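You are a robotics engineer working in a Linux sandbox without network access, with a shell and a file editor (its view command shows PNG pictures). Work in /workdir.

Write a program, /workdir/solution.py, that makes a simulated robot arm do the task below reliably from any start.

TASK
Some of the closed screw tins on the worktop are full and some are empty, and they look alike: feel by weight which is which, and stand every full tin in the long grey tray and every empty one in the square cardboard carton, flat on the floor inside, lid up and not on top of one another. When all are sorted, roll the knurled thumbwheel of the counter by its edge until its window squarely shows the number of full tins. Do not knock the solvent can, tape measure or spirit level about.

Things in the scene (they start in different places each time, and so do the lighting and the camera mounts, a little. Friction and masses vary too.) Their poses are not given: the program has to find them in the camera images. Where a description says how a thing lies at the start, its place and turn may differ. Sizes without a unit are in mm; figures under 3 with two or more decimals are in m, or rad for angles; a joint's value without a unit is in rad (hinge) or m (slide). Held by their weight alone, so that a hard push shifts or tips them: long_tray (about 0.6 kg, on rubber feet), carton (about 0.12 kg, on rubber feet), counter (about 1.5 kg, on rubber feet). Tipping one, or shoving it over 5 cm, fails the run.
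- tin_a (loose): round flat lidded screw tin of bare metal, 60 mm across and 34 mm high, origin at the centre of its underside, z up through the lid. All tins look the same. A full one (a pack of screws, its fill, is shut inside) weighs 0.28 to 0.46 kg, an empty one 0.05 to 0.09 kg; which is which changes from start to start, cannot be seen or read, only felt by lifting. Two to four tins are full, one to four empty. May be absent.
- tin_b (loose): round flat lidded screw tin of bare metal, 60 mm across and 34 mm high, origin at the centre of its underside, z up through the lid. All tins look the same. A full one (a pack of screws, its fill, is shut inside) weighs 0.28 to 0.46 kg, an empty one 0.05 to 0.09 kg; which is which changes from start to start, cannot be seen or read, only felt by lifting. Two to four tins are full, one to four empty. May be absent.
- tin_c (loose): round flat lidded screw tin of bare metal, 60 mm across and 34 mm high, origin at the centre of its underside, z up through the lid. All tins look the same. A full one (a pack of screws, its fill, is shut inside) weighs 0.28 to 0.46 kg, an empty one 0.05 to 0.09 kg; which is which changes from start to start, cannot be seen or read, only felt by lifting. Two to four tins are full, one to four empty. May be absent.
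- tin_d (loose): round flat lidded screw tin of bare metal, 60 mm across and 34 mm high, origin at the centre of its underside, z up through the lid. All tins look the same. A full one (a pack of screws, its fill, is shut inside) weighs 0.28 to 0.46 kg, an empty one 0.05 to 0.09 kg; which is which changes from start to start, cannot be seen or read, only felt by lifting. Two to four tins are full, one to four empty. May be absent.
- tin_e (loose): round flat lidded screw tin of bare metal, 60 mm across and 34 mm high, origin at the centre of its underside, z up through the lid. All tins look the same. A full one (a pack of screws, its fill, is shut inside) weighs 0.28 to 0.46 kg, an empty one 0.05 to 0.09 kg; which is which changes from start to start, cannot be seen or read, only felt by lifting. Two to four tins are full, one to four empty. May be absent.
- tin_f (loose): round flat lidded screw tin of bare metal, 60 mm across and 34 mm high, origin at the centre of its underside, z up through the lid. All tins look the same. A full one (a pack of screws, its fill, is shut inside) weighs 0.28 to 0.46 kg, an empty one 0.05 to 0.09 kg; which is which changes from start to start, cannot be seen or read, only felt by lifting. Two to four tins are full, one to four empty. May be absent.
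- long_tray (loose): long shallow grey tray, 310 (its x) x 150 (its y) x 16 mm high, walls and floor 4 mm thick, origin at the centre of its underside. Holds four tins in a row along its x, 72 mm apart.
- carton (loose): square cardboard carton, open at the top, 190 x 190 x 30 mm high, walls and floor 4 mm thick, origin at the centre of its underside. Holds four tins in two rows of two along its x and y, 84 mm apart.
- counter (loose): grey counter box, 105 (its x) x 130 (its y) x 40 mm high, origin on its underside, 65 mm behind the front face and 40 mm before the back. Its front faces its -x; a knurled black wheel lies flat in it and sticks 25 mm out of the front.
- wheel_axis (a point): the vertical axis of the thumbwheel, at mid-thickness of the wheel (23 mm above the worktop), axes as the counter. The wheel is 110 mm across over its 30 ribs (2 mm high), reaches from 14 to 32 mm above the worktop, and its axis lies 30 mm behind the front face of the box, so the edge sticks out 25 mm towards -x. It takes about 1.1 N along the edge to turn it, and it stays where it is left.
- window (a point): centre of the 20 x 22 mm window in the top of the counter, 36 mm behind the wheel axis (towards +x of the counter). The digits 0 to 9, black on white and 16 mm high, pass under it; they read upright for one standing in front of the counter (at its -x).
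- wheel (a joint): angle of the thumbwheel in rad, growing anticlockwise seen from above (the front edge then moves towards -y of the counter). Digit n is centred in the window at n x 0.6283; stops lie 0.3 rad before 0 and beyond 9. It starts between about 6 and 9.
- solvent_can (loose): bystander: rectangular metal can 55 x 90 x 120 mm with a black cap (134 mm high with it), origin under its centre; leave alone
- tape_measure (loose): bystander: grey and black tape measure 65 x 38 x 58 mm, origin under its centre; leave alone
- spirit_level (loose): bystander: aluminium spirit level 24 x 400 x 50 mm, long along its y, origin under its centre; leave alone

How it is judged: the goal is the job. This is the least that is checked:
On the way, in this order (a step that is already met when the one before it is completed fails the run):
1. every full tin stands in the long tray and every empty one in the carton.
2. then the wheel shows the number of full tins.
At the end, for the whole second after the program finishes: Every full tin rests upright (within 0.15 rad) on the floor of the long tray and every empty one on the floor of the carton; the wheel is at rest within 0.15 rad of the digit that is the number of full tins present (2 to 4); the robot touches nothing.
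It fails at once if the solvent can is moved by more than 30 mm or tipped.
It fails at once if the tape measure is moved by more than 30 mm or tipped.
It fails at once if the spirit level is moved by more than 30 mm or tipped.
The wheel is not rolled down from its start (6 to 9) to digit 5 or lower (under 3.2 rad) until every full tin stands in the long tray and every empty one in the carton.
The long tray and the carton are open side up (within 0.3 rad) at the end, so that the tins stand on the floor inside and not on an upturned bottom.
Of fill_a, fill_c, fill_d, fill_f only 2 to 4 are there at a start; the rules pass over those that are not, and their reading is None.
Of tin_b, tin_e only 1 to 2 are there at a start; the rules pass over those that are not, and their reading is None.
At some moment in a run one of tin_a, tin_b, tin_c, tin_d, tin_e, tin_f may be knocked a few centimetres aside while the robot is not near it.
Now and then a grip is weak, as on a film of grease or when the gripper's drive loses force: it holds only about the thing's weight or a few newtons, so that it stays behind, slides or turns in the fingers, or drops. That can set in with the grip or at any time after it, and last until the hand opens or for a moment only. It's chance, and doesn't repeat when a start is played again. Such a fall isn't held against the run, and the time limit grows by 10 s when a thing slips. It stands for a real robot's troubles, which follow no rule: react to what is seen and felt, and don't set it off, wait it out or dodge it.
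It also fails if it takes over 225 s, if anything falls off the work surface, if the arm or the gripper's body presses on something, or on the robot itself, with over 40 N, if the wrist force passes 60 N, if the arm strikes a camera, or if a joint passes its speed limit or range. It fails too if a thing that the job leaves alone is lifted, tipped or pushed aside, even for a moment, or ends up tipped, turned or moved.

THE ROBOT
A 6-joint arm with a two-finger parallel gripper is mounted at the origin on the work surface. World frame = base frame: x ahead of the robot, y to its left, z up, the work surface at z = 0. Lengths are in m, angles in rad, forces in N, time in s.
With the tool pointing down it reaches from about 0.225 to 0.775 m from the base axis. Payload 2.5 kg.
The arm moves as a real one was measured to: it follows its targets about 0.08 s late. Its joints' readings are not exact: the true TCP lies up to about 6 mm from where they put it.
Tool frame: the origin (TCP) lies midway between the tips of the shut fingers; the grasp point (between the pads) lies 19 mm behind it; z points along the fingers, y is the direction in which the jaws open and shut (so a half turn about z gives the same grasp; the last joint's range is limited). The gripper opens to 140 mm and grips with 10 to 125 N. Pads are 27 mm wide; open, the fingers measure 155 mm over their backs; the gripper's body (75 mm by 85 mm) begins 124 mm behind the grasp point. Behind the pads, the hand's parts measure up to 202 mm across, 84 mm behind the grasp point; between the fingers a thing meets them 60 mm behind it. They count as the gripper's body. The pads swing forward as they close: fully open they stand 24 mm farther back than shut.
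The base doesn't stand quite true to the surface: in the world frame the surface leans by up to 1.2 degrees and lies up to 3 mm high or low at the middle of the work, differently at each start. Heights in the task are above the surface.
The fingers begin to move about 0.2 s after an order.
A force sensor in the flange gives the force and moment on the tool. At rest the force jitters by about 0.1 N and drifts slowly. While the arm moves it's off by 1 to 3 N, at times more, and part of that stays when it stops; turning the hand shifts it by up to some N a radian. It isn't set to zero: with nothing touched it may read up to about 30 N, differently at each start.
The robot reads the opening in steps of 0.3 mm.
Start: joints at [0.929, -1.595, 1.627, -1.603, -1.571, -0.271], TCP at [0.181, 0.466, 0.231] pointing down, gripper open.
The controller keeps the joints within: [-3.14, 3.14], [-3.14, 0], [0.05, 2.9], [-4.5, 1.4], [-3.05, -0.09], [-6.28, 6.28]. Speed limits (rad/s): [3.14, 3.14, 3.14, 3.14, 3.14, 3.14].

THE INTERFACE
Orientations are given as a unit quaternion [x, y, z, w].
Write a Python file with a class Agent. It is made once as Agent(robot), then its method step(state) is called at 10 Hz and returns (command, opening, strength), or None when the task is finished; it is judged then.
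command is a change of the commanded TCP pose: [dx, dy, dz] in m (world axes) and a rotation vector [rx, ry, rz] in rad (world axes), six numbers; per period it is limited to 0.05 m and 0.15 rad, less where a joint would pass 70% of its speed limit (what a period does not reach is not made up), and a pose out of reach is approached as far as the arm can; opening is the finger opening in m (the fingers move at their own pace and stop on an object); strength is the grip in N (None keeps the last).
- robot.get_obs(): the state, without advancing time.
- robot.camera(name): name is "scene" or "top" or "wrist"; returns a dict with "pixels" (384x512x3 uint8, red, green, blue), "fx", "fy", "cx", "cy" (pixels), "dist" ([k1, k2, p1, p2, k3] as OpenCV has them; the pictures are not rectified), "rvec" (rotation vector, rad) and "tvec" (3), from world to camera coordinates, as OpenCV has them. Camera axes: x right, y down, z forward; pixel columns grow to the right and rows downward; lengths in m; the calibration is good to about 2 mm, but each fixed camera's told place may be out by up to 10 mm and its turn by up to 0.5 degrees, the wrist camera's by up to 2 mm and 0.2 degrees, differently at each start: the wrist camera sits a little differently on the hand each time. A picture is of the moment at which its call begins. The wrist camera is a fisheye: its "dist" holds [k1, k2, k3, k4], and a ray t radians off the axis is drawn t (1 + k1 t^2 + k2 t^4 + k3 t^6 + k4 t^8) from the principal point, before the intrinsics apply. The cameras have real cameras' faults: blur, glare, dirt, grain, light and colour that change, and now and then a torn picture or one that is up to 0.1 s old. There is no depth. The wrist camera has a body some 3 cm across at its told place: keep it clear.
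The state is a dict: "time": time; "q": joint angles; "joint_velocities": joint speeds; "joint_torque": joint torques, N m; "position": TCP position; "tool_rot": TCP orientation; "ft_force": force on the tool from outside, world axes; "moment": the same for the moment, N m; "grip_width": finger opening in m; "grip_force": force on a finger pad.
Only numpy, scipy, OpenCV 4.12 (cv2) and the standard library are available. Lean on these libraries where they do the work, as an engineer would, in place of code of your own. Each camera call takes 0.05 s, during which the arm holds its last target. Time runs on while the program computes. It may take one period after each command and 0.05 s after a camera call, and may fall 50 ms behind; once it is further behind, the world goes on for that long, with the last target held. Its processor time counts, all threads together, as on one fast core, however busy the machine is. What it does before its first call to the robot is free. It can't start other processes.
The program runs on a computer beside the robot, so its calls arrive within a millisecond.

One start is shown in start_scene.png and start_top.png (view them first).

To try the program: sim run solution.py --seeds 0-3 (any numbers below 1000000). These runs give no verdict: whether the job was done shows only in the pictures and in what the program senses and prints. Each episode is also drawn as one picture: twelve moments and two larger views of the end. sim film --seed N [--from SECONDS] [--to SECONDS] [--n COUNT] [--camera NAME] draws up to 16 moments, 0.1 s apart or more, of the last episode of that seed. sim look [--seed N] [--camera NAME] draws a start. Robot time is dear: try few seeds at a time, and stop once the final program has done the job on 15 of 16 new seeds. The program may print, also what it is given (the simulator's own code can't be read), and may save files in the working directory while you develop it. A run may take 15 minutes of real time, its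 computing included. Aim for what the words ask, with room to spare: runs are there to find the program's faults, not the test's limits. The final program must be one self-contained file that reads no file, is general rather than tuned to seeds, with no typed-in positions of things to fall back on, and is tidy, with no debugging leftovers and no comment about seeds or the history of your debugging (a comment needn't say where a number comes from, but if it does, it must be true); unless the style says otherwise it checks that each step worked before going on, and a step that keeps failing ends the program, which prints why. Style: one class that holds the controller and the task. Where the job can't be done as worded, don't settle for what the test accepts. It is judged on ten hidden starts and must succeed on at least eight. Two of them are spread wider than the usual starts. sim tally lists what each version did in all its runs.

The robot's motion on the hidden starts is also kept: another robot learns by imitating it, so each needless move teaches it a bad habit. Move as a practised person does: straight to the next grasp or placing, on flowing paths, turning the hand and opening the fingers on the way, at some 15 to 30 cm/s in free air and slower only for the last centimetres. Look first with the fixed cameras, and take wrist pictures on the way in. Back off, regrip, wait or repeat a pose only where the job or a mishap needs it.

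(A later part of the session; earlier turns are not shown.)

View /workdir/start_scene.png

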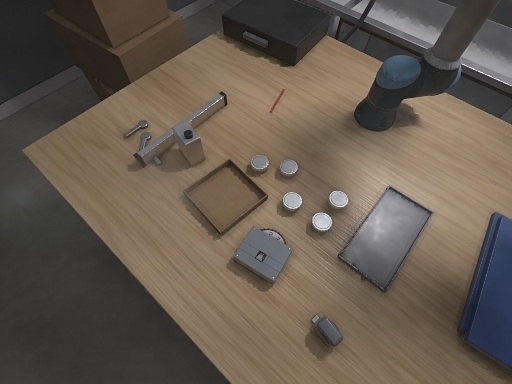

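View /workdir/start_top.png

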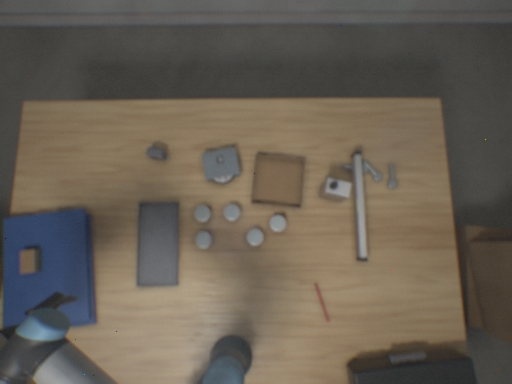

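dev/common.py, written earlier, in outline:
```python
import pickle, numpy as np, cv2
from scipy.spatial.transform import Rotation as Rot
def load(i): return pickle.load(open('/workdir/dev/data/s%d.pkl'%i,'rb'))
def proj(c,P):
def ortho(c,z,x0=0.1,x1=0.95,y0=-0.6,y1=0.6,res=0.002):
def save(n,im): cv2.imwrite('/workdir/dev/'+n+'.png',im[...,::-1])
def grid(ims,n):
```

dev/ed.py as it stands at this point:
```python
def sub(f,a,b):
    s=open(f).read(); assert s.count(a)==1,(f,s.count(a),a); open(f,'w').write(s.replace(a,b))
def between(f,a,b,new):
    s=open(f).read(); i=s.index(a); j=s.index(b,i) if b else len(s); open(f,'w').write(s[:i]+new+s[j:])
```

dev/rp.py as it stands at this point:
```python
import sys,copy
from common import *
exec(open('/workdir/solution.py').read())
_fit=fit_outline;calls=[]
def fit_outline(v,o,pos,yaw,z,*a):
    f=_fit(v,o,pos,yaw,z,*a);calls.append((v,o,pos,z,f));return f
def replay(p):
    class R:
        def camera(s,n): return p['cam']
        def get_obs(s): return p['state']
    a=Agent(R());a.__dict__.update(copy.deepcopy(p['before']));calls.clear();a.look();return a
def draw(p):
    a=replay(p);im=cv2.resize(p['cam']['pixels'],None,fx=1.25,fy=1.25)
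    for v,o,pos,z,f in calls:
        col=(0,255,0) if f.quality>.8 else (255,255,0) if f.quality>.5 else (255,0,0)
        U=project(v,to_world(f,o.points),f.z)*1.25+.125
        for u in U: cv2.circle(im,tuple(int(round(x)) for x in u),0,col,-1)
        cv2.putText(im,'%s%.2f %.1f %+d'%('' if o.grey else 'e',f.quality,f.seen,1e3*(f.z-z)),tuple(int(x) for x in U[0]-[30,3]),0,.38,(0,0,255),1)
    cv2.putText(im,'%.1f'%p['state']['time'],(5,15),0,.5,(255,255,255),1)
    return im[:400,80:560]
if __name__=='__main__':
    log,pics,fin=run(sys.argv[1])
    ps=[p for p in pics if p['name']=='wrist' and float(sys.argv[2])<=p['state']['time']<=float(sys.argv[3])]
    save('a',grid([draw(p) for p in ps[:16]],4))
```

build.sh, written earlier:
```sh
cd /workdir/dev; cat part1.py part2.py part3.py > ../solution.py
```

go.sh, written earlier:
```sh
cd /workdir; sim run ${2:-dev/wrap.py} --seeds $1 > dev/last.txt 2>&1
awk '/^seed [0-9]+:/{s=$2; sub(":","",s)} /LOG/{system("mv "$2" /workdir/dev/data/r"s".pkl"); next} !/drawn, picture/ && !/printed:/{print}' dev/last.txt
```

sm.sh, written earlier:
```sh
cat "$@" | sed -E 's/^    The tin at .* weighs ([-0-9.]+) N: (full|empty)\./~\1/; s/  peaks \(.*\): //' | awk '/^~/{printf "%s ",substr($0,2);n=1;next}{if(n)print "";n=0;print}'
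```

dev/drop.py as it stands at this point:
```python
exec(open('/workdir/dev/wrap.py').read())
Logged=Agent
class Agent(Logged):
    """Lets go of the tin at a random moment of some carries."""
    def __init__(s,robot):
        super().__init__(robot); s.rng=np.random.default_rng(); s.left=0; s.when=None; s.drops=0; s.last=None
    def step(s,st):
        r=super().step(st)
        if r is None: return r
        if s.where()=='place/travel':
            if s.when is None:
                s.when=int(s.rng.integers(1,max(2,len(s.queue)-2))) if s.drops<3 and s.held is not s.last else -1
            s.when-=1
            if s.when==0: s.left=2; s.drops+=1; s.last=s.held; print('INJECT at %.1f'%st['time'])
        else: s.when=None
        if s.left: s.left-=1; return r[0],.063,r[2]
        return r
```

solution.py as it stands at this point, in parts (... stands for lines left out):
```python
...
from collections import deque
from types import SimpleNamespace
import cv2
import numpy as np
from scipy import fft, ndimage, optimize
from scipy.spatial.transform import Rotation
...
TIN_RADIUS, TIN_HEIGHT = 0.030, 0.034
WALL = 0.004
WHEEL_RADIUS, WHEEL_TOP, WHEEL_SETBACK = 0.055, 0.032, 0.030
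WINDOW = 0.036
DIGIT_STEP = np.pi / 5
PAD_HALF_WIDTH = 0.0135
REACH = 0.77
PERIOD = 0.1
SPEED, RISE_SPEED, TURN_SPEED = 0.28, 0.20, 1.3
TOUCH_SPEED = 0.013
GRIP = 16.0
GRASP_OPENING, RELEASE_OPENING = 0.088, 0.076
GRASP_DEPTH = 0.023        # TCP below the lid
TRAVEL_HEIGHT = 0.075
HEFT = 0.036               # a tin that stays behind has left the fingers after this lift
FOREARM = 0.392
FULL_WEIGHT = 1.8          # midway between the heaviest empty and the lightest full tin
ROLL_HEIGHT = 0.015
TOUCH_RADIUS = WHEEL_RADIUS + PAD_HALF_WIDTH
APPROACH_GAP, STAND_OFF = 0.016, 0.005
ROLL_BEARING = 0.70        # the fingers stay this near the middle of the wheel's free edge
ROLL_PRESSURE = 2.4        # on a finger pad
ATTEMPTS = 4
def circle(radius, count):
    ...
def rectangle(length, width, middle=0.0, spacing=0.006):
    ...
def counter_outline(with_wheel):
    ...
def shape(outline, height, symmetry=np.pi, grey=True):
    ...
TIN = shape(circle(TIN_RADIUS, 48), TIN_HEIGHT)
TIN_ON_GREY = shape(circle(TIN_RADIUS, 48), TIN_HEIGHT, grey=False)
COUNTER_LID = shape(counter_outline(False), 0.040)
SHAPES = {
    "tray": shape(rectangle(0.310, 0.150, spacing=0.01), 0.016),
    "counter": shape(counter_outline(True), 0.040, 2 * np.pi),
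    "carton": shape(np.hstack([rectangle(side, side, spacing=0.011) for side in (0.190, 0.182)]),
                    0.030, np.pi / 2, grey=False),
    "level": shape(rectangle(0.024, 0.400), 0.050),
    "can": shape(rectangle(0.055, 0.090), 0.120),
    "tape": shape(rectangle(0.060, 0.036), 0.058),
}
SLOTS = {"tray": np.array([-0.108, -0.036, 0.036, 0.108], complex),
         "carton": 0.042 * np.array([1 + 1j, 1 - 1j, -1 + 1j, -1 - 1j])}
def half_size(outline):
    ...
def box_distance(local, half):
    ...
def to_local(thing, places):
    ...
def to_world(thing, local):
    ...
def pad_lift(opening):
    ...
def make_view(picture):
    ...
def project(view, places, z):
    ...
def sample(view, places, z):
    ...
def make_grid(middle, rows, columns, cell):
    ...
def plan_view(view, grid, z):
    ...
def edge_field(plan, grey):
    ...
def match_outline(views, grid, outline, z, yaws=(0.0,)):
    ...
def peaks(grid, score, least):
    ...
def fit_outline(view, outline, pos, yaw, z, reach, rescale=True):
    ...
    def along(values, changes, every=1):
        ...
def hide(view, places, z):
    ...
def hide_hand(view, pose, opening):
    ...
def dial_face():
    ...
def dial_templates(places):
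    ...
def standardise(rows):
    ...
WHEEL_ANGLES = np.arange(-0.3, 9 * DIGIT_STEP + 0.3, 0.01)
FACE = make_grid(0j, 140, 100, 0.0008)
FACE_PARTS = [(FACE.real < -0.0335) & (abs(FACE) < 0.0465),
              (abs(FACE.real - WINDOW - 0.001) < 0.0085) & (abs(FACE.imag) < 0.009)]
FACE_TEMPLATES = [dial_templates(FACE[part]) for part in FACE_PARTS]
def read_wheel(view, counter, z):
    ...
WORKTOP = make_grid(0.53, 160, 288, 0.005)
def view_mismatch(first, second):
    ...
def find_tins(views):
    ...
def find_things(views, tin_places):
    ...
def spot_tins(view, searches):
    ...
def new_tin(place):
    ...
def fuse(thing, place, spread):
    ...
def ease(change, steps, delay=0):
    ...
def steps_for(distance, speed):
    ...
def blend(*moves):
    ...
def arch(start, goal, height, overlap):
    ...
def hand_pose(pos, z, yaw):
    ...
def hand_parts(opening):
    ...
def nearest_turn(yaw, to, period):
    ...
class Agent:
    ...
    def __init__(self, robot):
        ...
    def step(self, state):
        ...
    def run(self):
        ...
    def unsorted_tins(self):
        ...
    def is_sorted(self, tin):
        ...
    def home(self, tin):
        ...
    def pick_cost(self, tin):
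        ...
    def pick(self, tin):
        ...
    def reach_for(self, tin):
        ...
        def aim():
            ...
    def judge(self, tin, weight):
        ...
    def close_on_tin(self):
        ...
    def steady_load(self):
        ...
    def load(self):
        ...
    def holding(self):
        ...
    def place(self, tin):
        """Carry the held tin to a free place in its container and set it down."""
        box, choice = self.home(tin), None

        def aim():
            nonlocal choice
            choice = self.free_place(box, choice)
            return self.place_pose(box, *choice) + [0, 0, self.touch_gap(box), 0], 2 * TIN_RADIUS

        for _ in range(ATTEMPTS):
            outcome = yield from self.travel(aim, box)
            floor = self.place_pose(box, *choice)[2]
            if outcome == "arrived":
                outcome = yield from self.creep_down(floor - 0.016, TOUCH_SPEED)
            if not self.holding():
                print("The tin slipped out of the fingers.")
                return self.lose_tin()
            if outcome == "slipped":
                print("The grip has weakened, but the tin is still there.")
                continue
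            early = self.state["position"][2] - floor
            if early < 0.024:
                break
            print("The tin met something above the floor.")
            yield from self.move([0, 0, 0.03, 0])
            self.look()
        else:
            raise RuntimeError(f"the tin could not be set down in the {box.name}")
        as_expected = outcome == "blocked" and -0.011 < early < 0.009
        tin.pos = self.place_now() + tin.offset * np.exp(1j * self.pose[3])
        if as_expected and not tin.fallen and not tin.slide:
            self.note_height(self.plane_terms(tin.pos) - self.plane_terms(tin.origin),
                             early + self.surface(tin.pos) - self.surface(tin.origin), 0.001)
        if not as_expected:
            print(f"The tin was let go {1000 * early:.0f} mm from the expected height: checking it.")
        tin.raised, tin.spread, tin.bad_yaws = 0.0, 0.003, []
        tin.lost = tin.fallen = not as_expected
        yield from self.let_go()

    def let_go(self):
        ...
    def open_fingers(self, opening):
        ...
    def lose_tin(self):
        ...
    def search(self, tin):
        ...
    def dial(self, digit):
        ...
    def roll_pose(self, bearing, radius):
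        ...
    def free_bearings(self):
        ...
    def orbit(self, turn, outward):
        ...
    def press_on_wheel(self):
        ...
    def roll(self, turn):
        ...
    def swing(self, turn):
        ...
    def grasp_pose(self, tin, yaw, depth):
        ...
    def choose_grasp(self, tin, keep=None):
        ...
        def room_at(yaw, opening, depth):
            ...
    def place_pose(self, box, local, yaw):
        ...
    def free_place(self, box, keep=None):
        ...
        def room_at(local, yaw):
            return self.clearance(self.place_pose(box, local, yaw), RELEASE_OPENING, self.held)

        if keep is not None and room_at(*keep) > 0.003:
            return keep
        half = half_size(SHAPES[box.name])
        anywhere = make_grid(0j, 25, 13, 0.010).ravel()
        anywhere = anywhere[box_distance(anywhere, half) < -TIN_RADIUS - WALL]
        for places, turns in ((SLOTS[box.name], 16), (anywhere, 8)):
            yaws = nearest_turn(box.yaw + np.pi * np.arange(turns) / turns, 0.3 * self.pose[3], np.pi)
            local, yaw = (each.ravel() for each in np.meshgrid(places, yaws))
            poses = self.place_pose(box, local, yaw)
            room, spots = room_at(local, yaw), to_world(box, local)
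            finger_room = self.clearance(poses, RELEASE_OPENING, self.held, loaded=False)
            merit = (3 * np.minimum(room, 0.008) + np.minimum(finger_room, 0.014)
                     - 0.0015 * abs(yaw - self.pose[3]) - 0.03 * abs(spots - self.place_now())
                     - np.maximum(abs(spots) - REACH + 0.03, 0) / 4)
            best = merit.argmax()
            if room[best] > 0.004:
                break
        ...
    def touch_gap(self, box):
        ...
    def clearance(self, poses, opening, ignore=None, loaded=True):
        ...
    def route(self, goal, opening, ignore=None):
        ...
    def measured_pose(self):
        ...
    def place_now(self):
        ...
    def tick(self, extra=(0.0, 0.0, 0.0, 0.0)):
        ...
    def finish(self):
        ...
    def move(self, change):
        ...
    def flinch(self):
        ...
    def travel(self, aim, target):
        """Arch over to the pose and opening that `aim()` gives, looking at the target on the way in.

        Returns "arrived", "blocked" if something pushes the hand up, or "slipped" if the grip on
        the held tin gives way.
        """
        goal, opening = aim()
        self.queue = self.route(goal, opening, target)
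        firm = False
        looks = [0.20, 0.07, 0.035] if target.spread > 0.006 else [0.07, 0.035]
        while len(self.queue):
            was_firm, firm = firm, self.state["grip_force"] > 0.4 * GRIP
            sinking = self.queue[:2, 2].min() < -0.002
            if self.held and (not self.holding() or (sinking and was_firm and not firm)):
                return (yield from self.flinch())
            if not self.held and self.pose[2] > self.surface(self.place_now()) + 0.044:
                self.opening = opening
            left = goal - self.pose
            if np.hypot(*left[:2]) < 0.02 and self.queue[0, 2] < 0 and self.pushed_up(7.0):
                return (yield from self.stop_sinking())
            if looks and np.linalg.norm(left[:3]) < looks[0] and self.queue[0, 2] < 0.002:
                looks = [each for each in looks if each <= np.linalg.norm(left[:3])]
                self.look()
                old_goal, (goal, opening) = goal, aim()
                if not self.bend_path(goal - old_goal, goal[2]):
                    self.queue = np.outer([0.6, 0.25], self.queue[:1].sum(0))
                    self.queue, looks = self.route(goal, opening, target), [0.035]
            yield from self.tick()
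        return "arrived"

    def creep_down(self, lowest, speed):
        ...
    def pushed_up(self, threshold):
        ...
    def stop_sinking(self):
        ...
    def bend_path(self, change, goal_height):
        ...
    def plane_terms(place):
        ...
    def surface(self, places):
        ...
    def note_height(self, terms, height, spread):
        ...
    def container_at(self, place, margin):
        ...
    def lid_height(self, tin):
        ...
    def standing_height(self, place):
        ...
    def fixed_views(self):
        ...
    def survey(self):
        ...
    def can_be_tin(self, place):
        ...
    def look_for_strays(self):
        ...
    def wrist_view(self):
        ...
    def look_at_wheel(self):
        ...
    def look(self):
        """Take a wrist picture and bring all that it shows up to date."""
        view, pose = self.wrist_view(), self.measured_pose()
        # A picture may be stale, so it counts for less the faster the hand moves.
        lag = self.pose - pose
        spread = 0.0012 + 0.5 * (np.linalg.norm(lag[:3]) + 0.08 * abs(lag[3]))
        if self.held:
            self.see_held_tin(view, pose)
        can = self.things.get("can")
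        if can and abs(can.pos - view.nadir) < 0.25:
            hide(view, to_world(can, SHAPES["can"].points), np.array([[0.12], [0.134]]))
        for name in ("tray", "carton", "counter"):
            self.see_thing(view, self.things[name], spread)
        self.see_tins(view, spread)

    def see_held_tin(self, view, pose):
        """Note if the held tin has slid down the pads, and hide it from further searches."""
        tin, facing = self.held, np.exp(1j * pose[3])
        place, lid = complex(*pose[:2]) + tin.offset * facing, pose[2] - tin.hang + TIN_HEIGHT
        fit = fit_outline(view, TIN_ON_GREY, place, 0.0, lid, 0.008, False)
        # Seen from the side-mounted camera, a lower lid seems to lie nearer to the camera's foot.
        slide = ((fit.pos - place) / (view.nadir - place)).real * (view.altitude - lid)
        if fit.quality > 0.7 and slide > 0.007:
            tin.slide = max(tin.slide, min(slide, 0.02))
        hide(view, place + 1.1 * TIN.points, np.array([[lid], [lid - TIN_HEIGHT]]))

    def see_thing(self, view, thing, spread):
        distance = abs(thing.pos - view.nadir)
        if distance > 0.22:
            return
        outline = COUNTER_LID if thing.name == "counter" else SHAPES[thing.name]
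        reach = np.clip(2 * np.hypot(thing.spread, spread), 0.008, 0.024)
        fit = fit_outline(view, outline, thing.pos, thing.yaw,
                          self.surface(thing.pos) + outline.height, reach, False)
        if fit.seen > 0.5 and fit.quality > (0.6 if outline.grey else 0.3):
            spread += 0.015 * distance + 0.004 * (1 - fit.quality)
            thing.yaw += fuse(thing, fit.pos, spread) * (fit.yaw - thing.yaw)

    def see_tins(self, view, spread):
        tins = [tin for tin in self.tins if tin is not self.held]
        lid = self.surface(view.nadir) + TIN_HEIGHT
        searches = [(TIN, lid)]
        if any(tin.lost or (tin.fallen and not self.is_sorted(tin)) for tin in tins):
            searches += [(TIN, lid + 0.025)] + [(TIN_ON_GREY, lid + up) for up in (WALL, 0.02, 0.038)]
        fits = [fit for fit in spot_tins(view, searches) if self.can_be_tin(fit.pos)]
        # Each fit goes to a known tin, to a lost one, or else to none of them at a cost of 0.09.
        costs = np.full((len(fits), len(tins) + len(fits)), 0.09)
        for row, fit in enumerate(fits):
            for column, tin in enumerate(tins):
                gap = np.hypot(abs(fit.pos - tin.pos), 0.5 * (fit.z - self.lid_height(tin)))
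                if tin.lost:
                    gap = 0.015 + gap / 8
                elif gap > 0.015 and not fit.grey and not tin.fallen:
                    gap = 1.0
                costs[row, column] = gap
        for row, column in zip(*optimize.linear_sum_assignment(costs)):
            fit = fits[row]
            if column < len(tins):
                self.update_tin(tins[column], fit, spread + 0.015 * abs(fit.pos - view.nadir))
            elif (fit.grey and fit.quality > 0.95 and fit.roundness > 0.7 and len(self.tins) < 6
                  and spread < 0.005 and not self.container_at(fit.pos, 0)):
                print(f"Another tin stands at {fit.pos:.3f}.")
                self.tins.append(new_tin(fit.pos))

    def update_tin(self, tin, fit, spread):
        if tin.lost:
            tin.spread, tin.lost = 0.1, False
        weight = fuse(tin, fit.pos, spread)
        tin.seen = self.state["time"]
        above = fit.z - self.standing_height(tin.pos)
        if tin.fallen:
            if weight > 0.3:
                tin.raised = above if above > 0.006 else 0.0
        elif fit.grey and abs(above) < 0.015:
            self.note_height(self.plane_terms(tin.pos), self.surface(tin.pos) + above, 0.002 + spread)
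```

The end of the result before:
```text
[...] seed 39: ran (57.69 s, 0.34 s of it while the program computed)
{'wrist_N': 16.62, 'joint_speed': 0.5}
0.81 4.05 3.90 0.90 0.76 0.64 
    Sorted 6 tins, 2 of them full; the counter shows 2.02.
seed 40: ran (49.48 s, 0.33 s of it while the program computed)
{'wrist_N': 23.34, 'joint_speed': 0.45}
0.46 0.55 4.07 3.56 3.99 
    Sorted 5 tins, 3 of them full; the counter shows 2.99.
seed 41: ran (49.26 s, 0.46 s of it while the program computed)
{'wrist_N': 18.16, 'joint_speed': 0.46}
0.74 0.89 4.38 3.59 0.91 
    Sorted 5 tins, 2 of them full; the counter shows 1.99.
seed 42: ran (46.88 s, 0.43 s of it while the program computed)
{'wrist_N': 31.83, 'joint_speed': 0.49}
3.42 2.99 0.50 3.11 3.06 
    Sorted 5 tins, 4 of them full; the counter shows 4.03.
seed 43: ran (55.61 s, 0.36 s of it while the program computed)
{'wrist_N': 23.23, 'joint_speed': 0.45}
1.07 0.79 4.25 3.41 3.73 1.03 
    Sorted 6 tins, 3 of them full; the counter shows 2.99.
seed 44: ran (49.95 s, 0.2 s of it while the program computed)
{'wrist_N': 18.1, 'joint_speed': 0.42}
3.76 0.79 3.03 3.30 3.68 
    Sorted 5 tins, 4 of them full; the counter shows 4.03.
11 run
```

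```bash
cd /workdir/dev; cat > ends.py <<'E'
import sys,glob,os
from common import *
ims=[]
for s in sys.argv[1:]:
    f=max(glob.glob('../pics/film_*_%s.png'%s),key=os.path.getmtime);im=cv2.imread(f)[...,::-1]
    w=cv2.resize(im[795:915,240:360],(250,250),interpolation=cv2.INTER_CUBIC);t=cv2.resize(im[825:1025,690:1060],(462,250),interpolation=cv2.INTER_CUBIC);sc=cv2.resize(im[500:675,950:1200],(250,250),interpolation=cv2.INTER_CUBIC)
    x=np.hstack([w,t,sc]).copy();cv2.putText(x,s,(5,22),0,.8,(255,0,0),2);ims.append(x)
save('a',grid(ims,2))
E
python3 ends.py 28 34 35 36 37 38 39 40 41 42 43 44; cat > mq.py <<'E'
import sys
from common import *
for s in sys.argv[1:]:
    log,pics,fin=run(s);ev=[]
    for p,q in zip(pics,pics[1:]):
        if p['name']!='wrist':continue
        a,b=p['before'],q['before']
        for k,(t,u) in enumerate(zip(a['tins'],b['tins'])):
            if t is not a['held'] and u is not b['held'] and abs(t.pos-u.pos)>.016: ev.append('jump%d@%.1f:%d'%(k,p['state']['time'],1e3*abs(t.pos-u.pos)))
    Z=np.array([l['pose'] for l in log]);W=[l['where'] for l in log];T=np.array([l['st']['time'] for l in log]);dz=np.diff(Z[:,2])
    for i in range(3,len(dz)):
        if W[i+1].endswith('travel') and W[i-2]==W[i+1] and dz[i]>.001 and dz[i-1]<=.001 and dz[i-3:i].min()<-.002: ev.append('replan@%.1f'%T[i])
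    v=np.linalg.norm(np.diff([l['st']['position'] for l in log],axis=0),axis=1)/np.diff(T)
    print(s,'vmax %.2f'%v.max(),'zmax %.3f'%Z[30:,2].max(),'stalls',[(round(T[i],1),round(x,2)) for i,x in enumerate(np.diff(T)) if x>.21 and i],'creep %.1f'%(.1*sum('creep' in w for w in W)),'dial %.1f'%(T[-1]-T[[w.startswith('dial') for w in W].index(True)]),*ev)
E
python3 mq.py 15 16 24 25 26 27 28 29 30 31 32 33 34 35 36 37 38 39 40 41 42 43 44 | sed 's/np.float64//g'
```

View /workdir/dev/a.png

```text
15 vmax 0.31 zmax 0.083 stalls [((38.9), (0.25))] creep 4.2 dial 12.8
16 vmax 0.30 zmax 0.081 stalls [((42.0), (0.25))] creep 3.2 dial 8.0
24 vmax 0.30 zmax 0.081 stalls [((52.4), (0.25))] creep 8.0 dial 12.8 replan@40.5
25 vmax 0.30 zmax 0.080 stalls [((41.5), (0.25))] creep 3.1 dial 12.9
26 vmax 0.30 zmax 0.075 stalls [((40.3), (0.25))] creep 3.6 dial 11.4
27 vmax 0.30 zmax 0.082 stalls [((41.2), (0.25))] creep 3.6 dial 12.5
28 vmax 0.31 zmax 0.081 stalls [((38.5), (0.25))] creep 2.6 dial 10.3
29 vmax 0.30 zmax 0.081 stalls [((33.0), (0.25))] creep 3.4 dial 15.0
30 vmax 0.30 zmax 0.076 stalls [((33.9), (0.25))] creep 2.8 dial 12.5
31 vmax 0.30 zmax 0.080 stalls [((36.2), (0.25))] creep 3.4 dial 14.0
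32 vmax 0.29 zmax 0.078 stalls [((34.6), (0.25))] creep 3.2 dial 15.4 jump4@23.4:18
33 vmax 0.31 zmax 0.075 stalls [((38.4), (0.25))] creep 4.6 dial 9.2
34 vmax 0.30 zmax 0.076 stalls [((44.4), (0.25))] creep 4.0 dial 11.4
35 vmax 0.30 zmax 0.081 stalls [((38.2), (0.25))] creep 4.4 dial 9.9
36 vmax 0.31 zmax 0.079 stalls [((40.0), (0.25))] creep 3.2 dial 13.2
37 vmax 0.30 zmax 0.082 stalls [((35.2), (0.25))] creep 2.4 dial 14.4
38 vmax 0.30 zmax 0.079 stalls [((34.1), (0.25))] creep 2.9 dial 10.6
39 vmax 0.29 zmax 0.084 stalls [((42.5), (0.25))] creep 4.8 dial 13.9
40 vmax 0.30 zmax 0.081 stalls [((33.9), (0.25))] creep 4.2 dial 14.3
41 vmax 0.30 zmax 0.085 stalls [((35.5), (0.25))] creep 2.3 dial 12.5
42 vmax 0.30 zmax 0.083 stalls [((35.6), (0.25))] creep 2.9 dial 10.0
43 vmax 0.31 zmax 0.081 stalls [((41.7), (0.25))] creep 3.6 dial 12.7 jump4@40.5:28
44 vmax 0.30 zmax 0.101 stalls [((38.4), (0.25))] creep 3.1 dial 10.2
```

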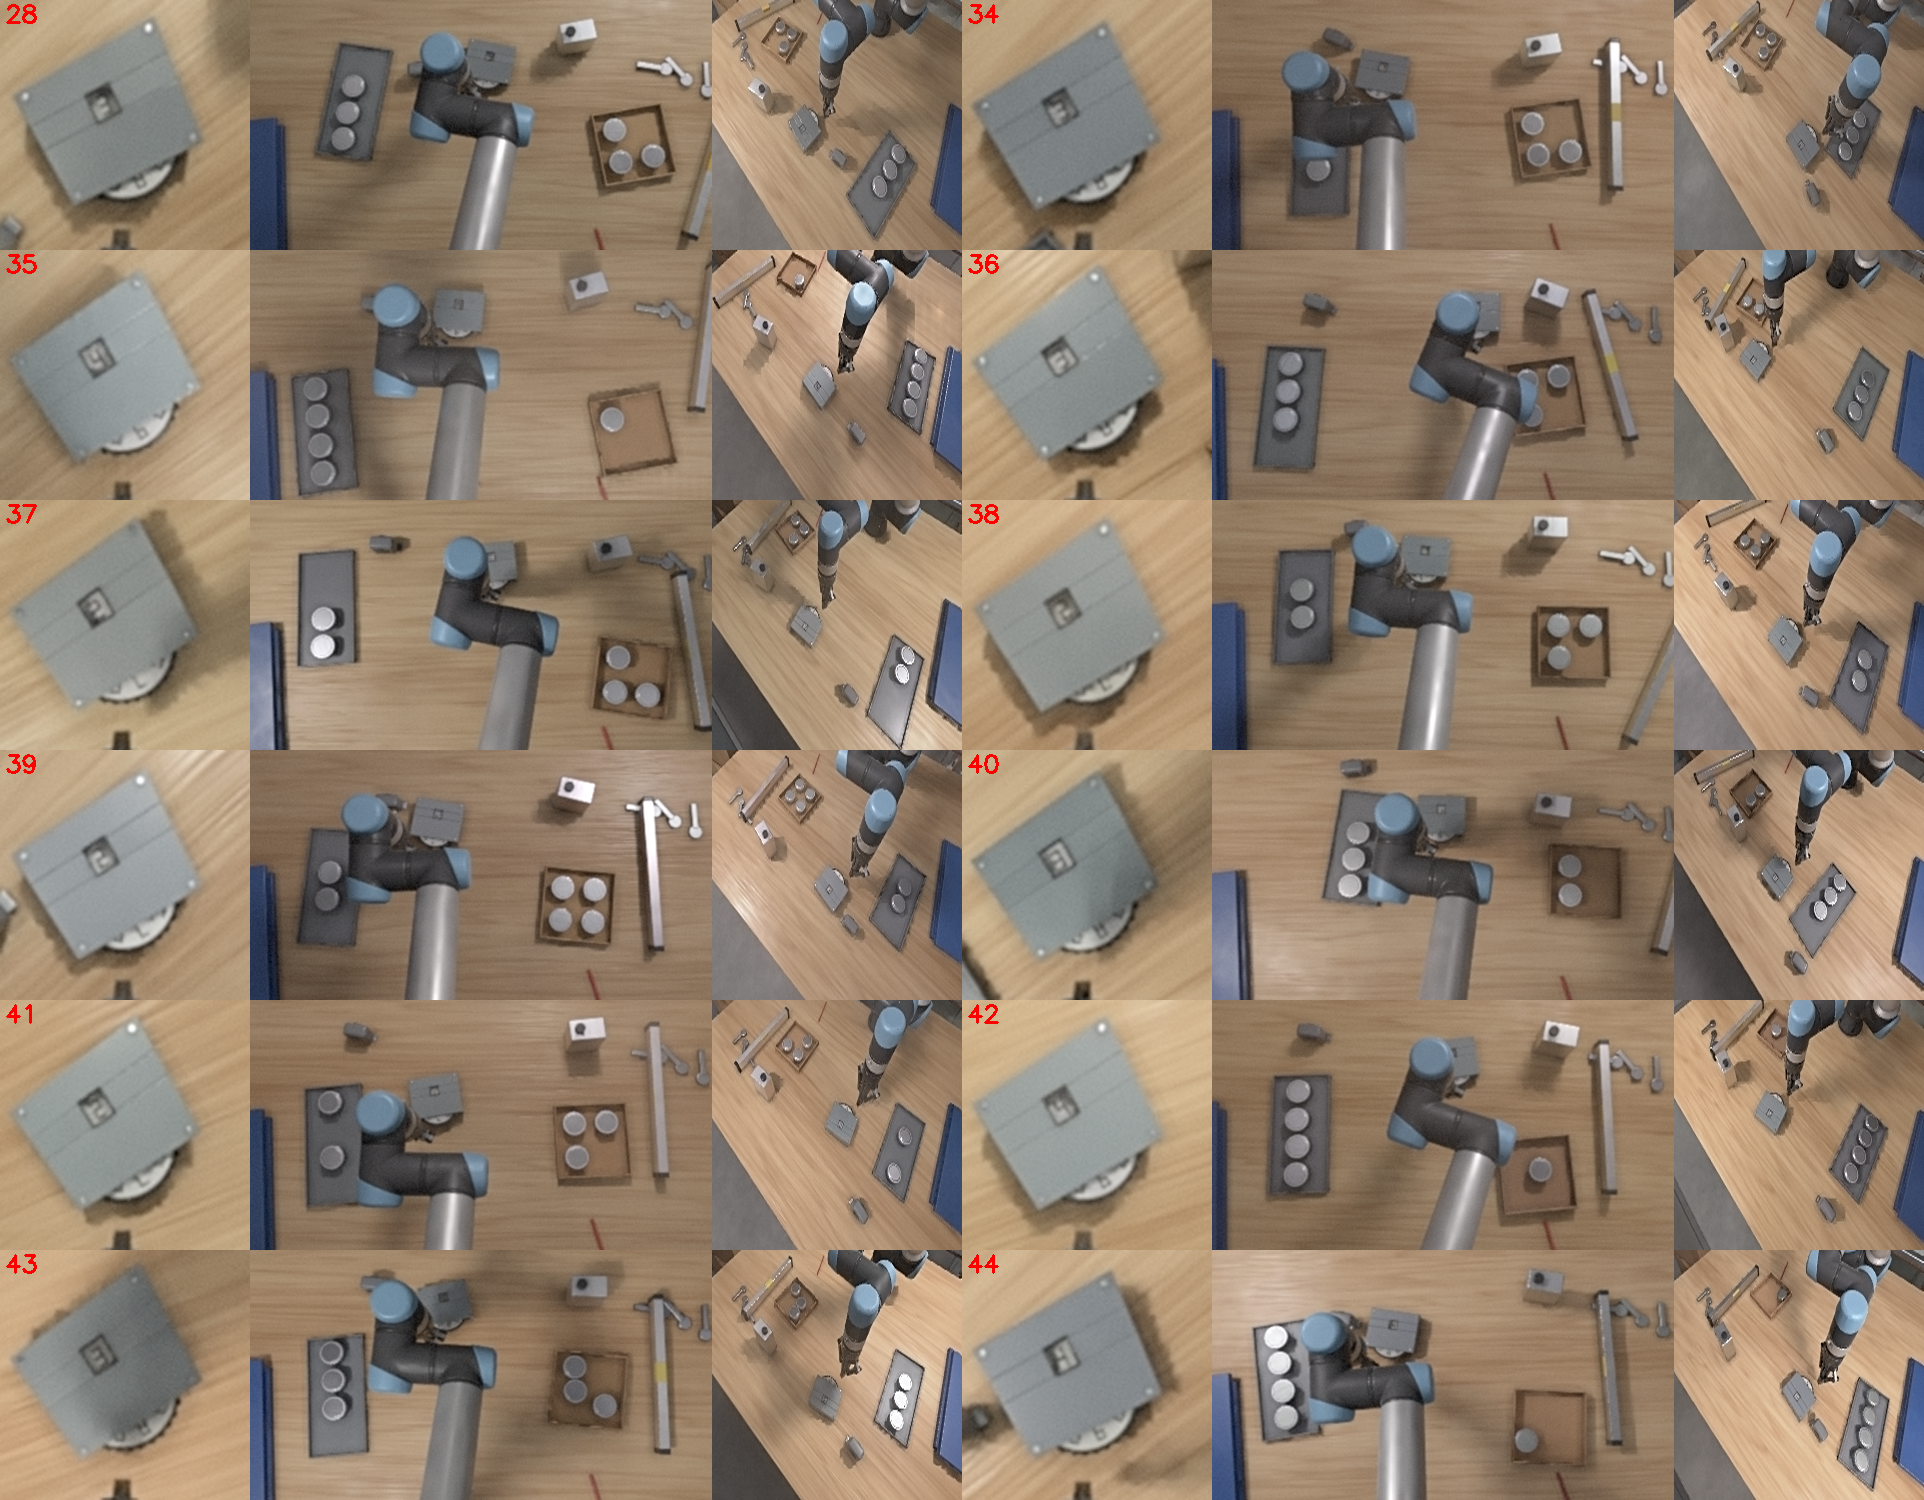

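```bash
cd /workdir/dev; python3 - <<'E'
from ed import *
P='part3.py'
sub(P,'''        for name in ("tray", "carton", "counter"):
            self.see_thing(view, self.things[name], spread)
        self.see_tins(view, spread)
''','''        for name in ("counter", "tray", "carton"):
            thing = self.things[name]
            fit = self.see_thing(view, thing, spread)
            if fit and thing.spread < 0.004 < spread:
                # A thing whose place is well known tells where the picture was really taken.
                view.nadir += thing.pos - fit.pos
                spread = 0.004
        self.see_tins(view, spread)
''')
between(P,'    def see_thing(','    def update_tin(','''    def see_thing(self, view, thing, spread):
        """Refine a thing's pose if it is in good view. Returns the fit, or None."""
        distance = abs(thing.pos - view.nadir)
        if distance > 0.24:
            return None
        outline = COUNTER_LID if thing.name == "counter" else SHAPES[thing.name]
        reach = np.clip(2 * np.hypot(thing.spread, spread), 0.008, 0.024)
        fit = fit_outline(view, outline, thing.pos, thing.yaw,
                          self.surface(thing.pos) + outline.height, reach, False)
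        if fit.seen < 0.5 or fit.quality < (0.6 if outline.grey else 0.3):
            return None
        spread += 0.015 * distance + 0.004 * (1 - fit.quality)
        thing.yaw += fuse(thing, fit.pos, spread) * (fit.yaw - thing.yaw)
        return fit

    def see_tins(self, view, spread):
        """Match the tins in view with the known ones; a knocked or lost tin is found again here."""
        tins = [tin for tin in self.tins if tin is not self.held]
        lid = self.surface(view.nadir) + TIN_HEIGHT
        searches = [(TIN, lid)]
        if any(tin.lost or tin.fallen for tin in tins):
            searches += [(TIN, lid + 0.025)] + [(TIN_ON_GREY, lid + up) for up in (WALL, 0.02, 0.038)]
        elif abs(self.things["tray"].pos - view.nadir) < 0.3:
            searches.append((TIN_ON_GREY, lid + WALL))
        fits = [fit for fit in spot_tins(view, searches) if self.can_be_tin(fit.pos)]
        # Each fit goes to one of the tins, or to none at a cost of 0.09.
        costs = np.full((len(fits), len(tins) + len(fits)), 0.09)
        for row, fit in enumerate(fits):
            costs[row, :len(tins)] = [self.mismatch(tin, fit) for tin in tins]
        for row, column in zip(*optimize.linear_sum_assignment(costs)):
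            fit = fits[row]
            if column < len(tins):
                self.update_tin(tins[column], fit, spread + 0.015 * abs(fit.pos - view.nadir))
            elif (fit.grey and fit.quality > 0.95 and fit.roundness > 0.7 and len(self.tins) < 6
                  and spread < 0.005 and not self.container_at(fit.pos, 0)):
                print(f"Another tin stands at {fit.pos:.3f}.")
                self.tins.append(new_tin(fit.pos))

    def mismatch(self, tin, fit):
        """The cost of taking a fit for a tin: about the distance it would have had to move."""
        gap = np.hypot(abs(fit.pos - tin.pos), 0.5 * (fit.z - self.lid_height(tin)))
        if tin.lost:
            return 0.015 + gap / 8
        trusted = fit.grey or tin.fallen or gap < 0.008 or (
            fit.roundness > 0.65 and abs(fit.z - self.standing_height(fit.pos)) < 0.012)
        return gap if trusted else 1.0

''')
sub(P,"if target.spread > 0.006 else","if self.held or target.spread > 0.006 else")
sub(P,'''            return self.clearance(self.place_pose(box, local, yaw), RELEASE_OPENING, self.held)

        if keep is not None and room_at(*keep) > 0.003:
            return keep
''','''            # The fingers must pass on the way down; in opening they may just brush something.
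            poses = self.place_pose(box, local, yaw)
            return np.minimum(self.clearance(poses, 2 * TIN_RADIUS),
                              self.clearance(poses, RELEASE_OPENING) + 0.004)

        if keep and room_at(*keep) > 0.004:
            return keep
''')
sub(P,'''            poses = self.place_pose(box, local, yaw)
            room, spots = room_at(local, yaw), to_world(box, local)
            finger_room = self.clearance(poses, RELEASE_OPENING, self.held, loaded=False)
''','''            room, spots = room_at(local, yaw), to_world(box, local)
            for blocked in box.blocked:
                room[abs(local - blocked) < 0.04] = -0.01
            finger_room = self.clearance(self.place_pose(box, local, yaw), RELEASE_OPENING, loaded=False)
''')
sub(P,"            if room[best] > 0.004:\n","            if room[best] > 0.006:\n")
sub(P,'''            print("The tin met something above the floor.")
''','''            print("The tin met something above the floor.")
            box.blocked.append(choice[0])
            choice = None
''')
sub(P,'''        box, choice = self.home(tin), None
''','''        box, choice = self.home(tin), None
        box.blocked = []
''')
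E
sh build.sh; cat > knock.py <<'E'
exec(open('/workdir/dev/wrap.py').read())
Logged=Agent
class Agent(Logged):
    """First tin of each container is put off its slot unknowingly; one loose tin's belief is shifted; one unseen slide."""
    def __init__(s,robot):
        super().__init__(robot); s.rng=np.random.default_rng(); s.off={}; s.n=0; s.pend=None
    def free_place(s,box,keep=None):
        local,yaw=super().free_place(box,keep)
        if keep is None and box.name not in s.off:
            near=sorted(SLOTS[box.name],key=lambda q:abs(q-local))[1]; d=.03*(near-local)/abs(near-local)
            s.off[box.name]=d; s.pend=(s.held,d*np.exp(1j*box.yaw)); return local+d,yaw
        return local,yaw
    def close_on_tin(s):
        if s.pend and s.pend[0].full is not None: s.pend[0].pos-=s.pend[1]; print('FAKE KNOCK placed',np.round(s.pend[0].pos,3)); s.pend=None
        return (yield from super().close_on_tin())
    def reach_for(s,tin):
        s.n+=1
        if s.n==3: tin.pos+=.04*np.exp(6.28j*s.rng.random()); print('FAKE KNOCK loose')
        return (yield from super().reach_for(tin))
    def place(s,tin):
        if s.n==5: tin.hang-=.016; print('FAKE SLIDE'); s.see_held_tin=lambda v,p:hide(v,complex(*p[:2])+1.1*TIN.points,np.array([[p[2]+.023],[p[2]-.011]]))
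        yield from super().place(tin)
        s.__dict__.pop('see_held_tin',None)
    def snap(s):
        return copy.deepcopy({k:v for k,v in s.__dict__.items() if k not in('robot','task','pics','file','rng','see_held_tin')})
E
python3 rp.py 43 30 43 && sh go.sh 45-48 dev/knock.py > o1.txt; sh sm.sh o1.txt;python3 mq.py 45 46 47 48 | sed 's/np.float64//g'; python3 ends.py 45 46 47 48
```

View /workdir/dev/a.png

```text
seed 45: ran (59.64 s, 0.44 s of it while the program computed)
{'wrist_N': 44.69, 'joint_speed': 0.44}
1.04 
    FAKE KNOCK placed (0.453-0.336j)
0.52 
    FAKE KNOCK loose
3.57 
    FAKE KNOCK placed (0.408+0.334j)
3.75 3.15 
    FAKE SLIDE
    The tin was let go 12 mm from the expected height: checking it.
0.76 
    Sorted 6 tins, 3 of them full; the counter shows 3.02.
seed 46: ran (63.04 s, 0.59 s of it while the program computed)
{'wrist_N': 37.86, 'joint_speed': 0.45}
0.74 
    FAKE KNOCK placed (0.471-0.267j)
3.62 
    FAKE KNOCK loose
    FAKE KNOCK placed (0.546+0.383j)
0.96 
    The tin stayed behind.
3.47 
    FAKE SLIDE
    The tin met something above the floor.
    The tin was let go 11 mm from the expected height: checking it.
0.70 0.78 
    Sorted 6 tins, 2 of them full; the counter shows 2.02.
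seed 47: ran (48.35 s, 0.45 s of it while the program computed)
{'wrist_N': 25.87, 'joint_speed': 0.45}
0.74 
    FAKE KNOCK placed (0.507-0.142j)
0.67 
    FAKE KNOCK loose
0.60 4.13 
    FAKE KNOCK placed (0.441+0.36j)
3.79 
    FAKE SLIDE
    The tin met something above the floor.
    The tin was let go 10 mm from the expected height: checking it.
    Sorted 5 tins, 2 of them full; the counter shows 2.02.
seed 48: ran (59.19 s, 0.44 s of it while the program computed)
{'wrist_N': 20.58, 'joint_speed': 0.45}
3.36 
    FAKE KNOCK placed (0.42+0.388j)
3.10 
    FAKE KNOCK loose
0.94 
    FAKE KNOCK placed (0.458-0.302j)
0.77 
    The tin stayed behind.
3.65 0.83 
    Sorted 6 tins, 3 of them full; the counter shows 3.02.
4 run
45 vmax 0.30 zmax 0.078 stalls [((43.3), (0.25))] creep 2.7 dial 15.1 jump2@10.5:30 jump2@13.2:26 jump4@15.1:39 jump4@16.6:35 jump4@24.7:29 jump4@27.0:27
46 vmax 0.30 zmax 0.077 stalls [((47.7), (0.33))] creep 3.0 dial 14.0 jump5@10.2:29 jump1@15.2:40 jump1@16.8:45 jump4@17.9:29 jump5@21.1:29 jump4@32.2:29 replan@16.8
47 vmax 0.30 zmax 0.078 stalls [((36.0), (0.25))] creep 4.4 dial 11.0 jump3@9.5:29 jump3@12.1:28 jump2@15.6:39 jump2@16.9:36 jump4@31.1:30
48 vmax 0.29 zmax 0.078 stalls [((44.7), (0.25))] creep 3.2 dial 13.1 jump1@9.7:29 jump1@11.9:30 jump5@14.3:40 jump5@16.0:54 jump5@23.2:28 jump5@24.1:32 replan@2.4
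```

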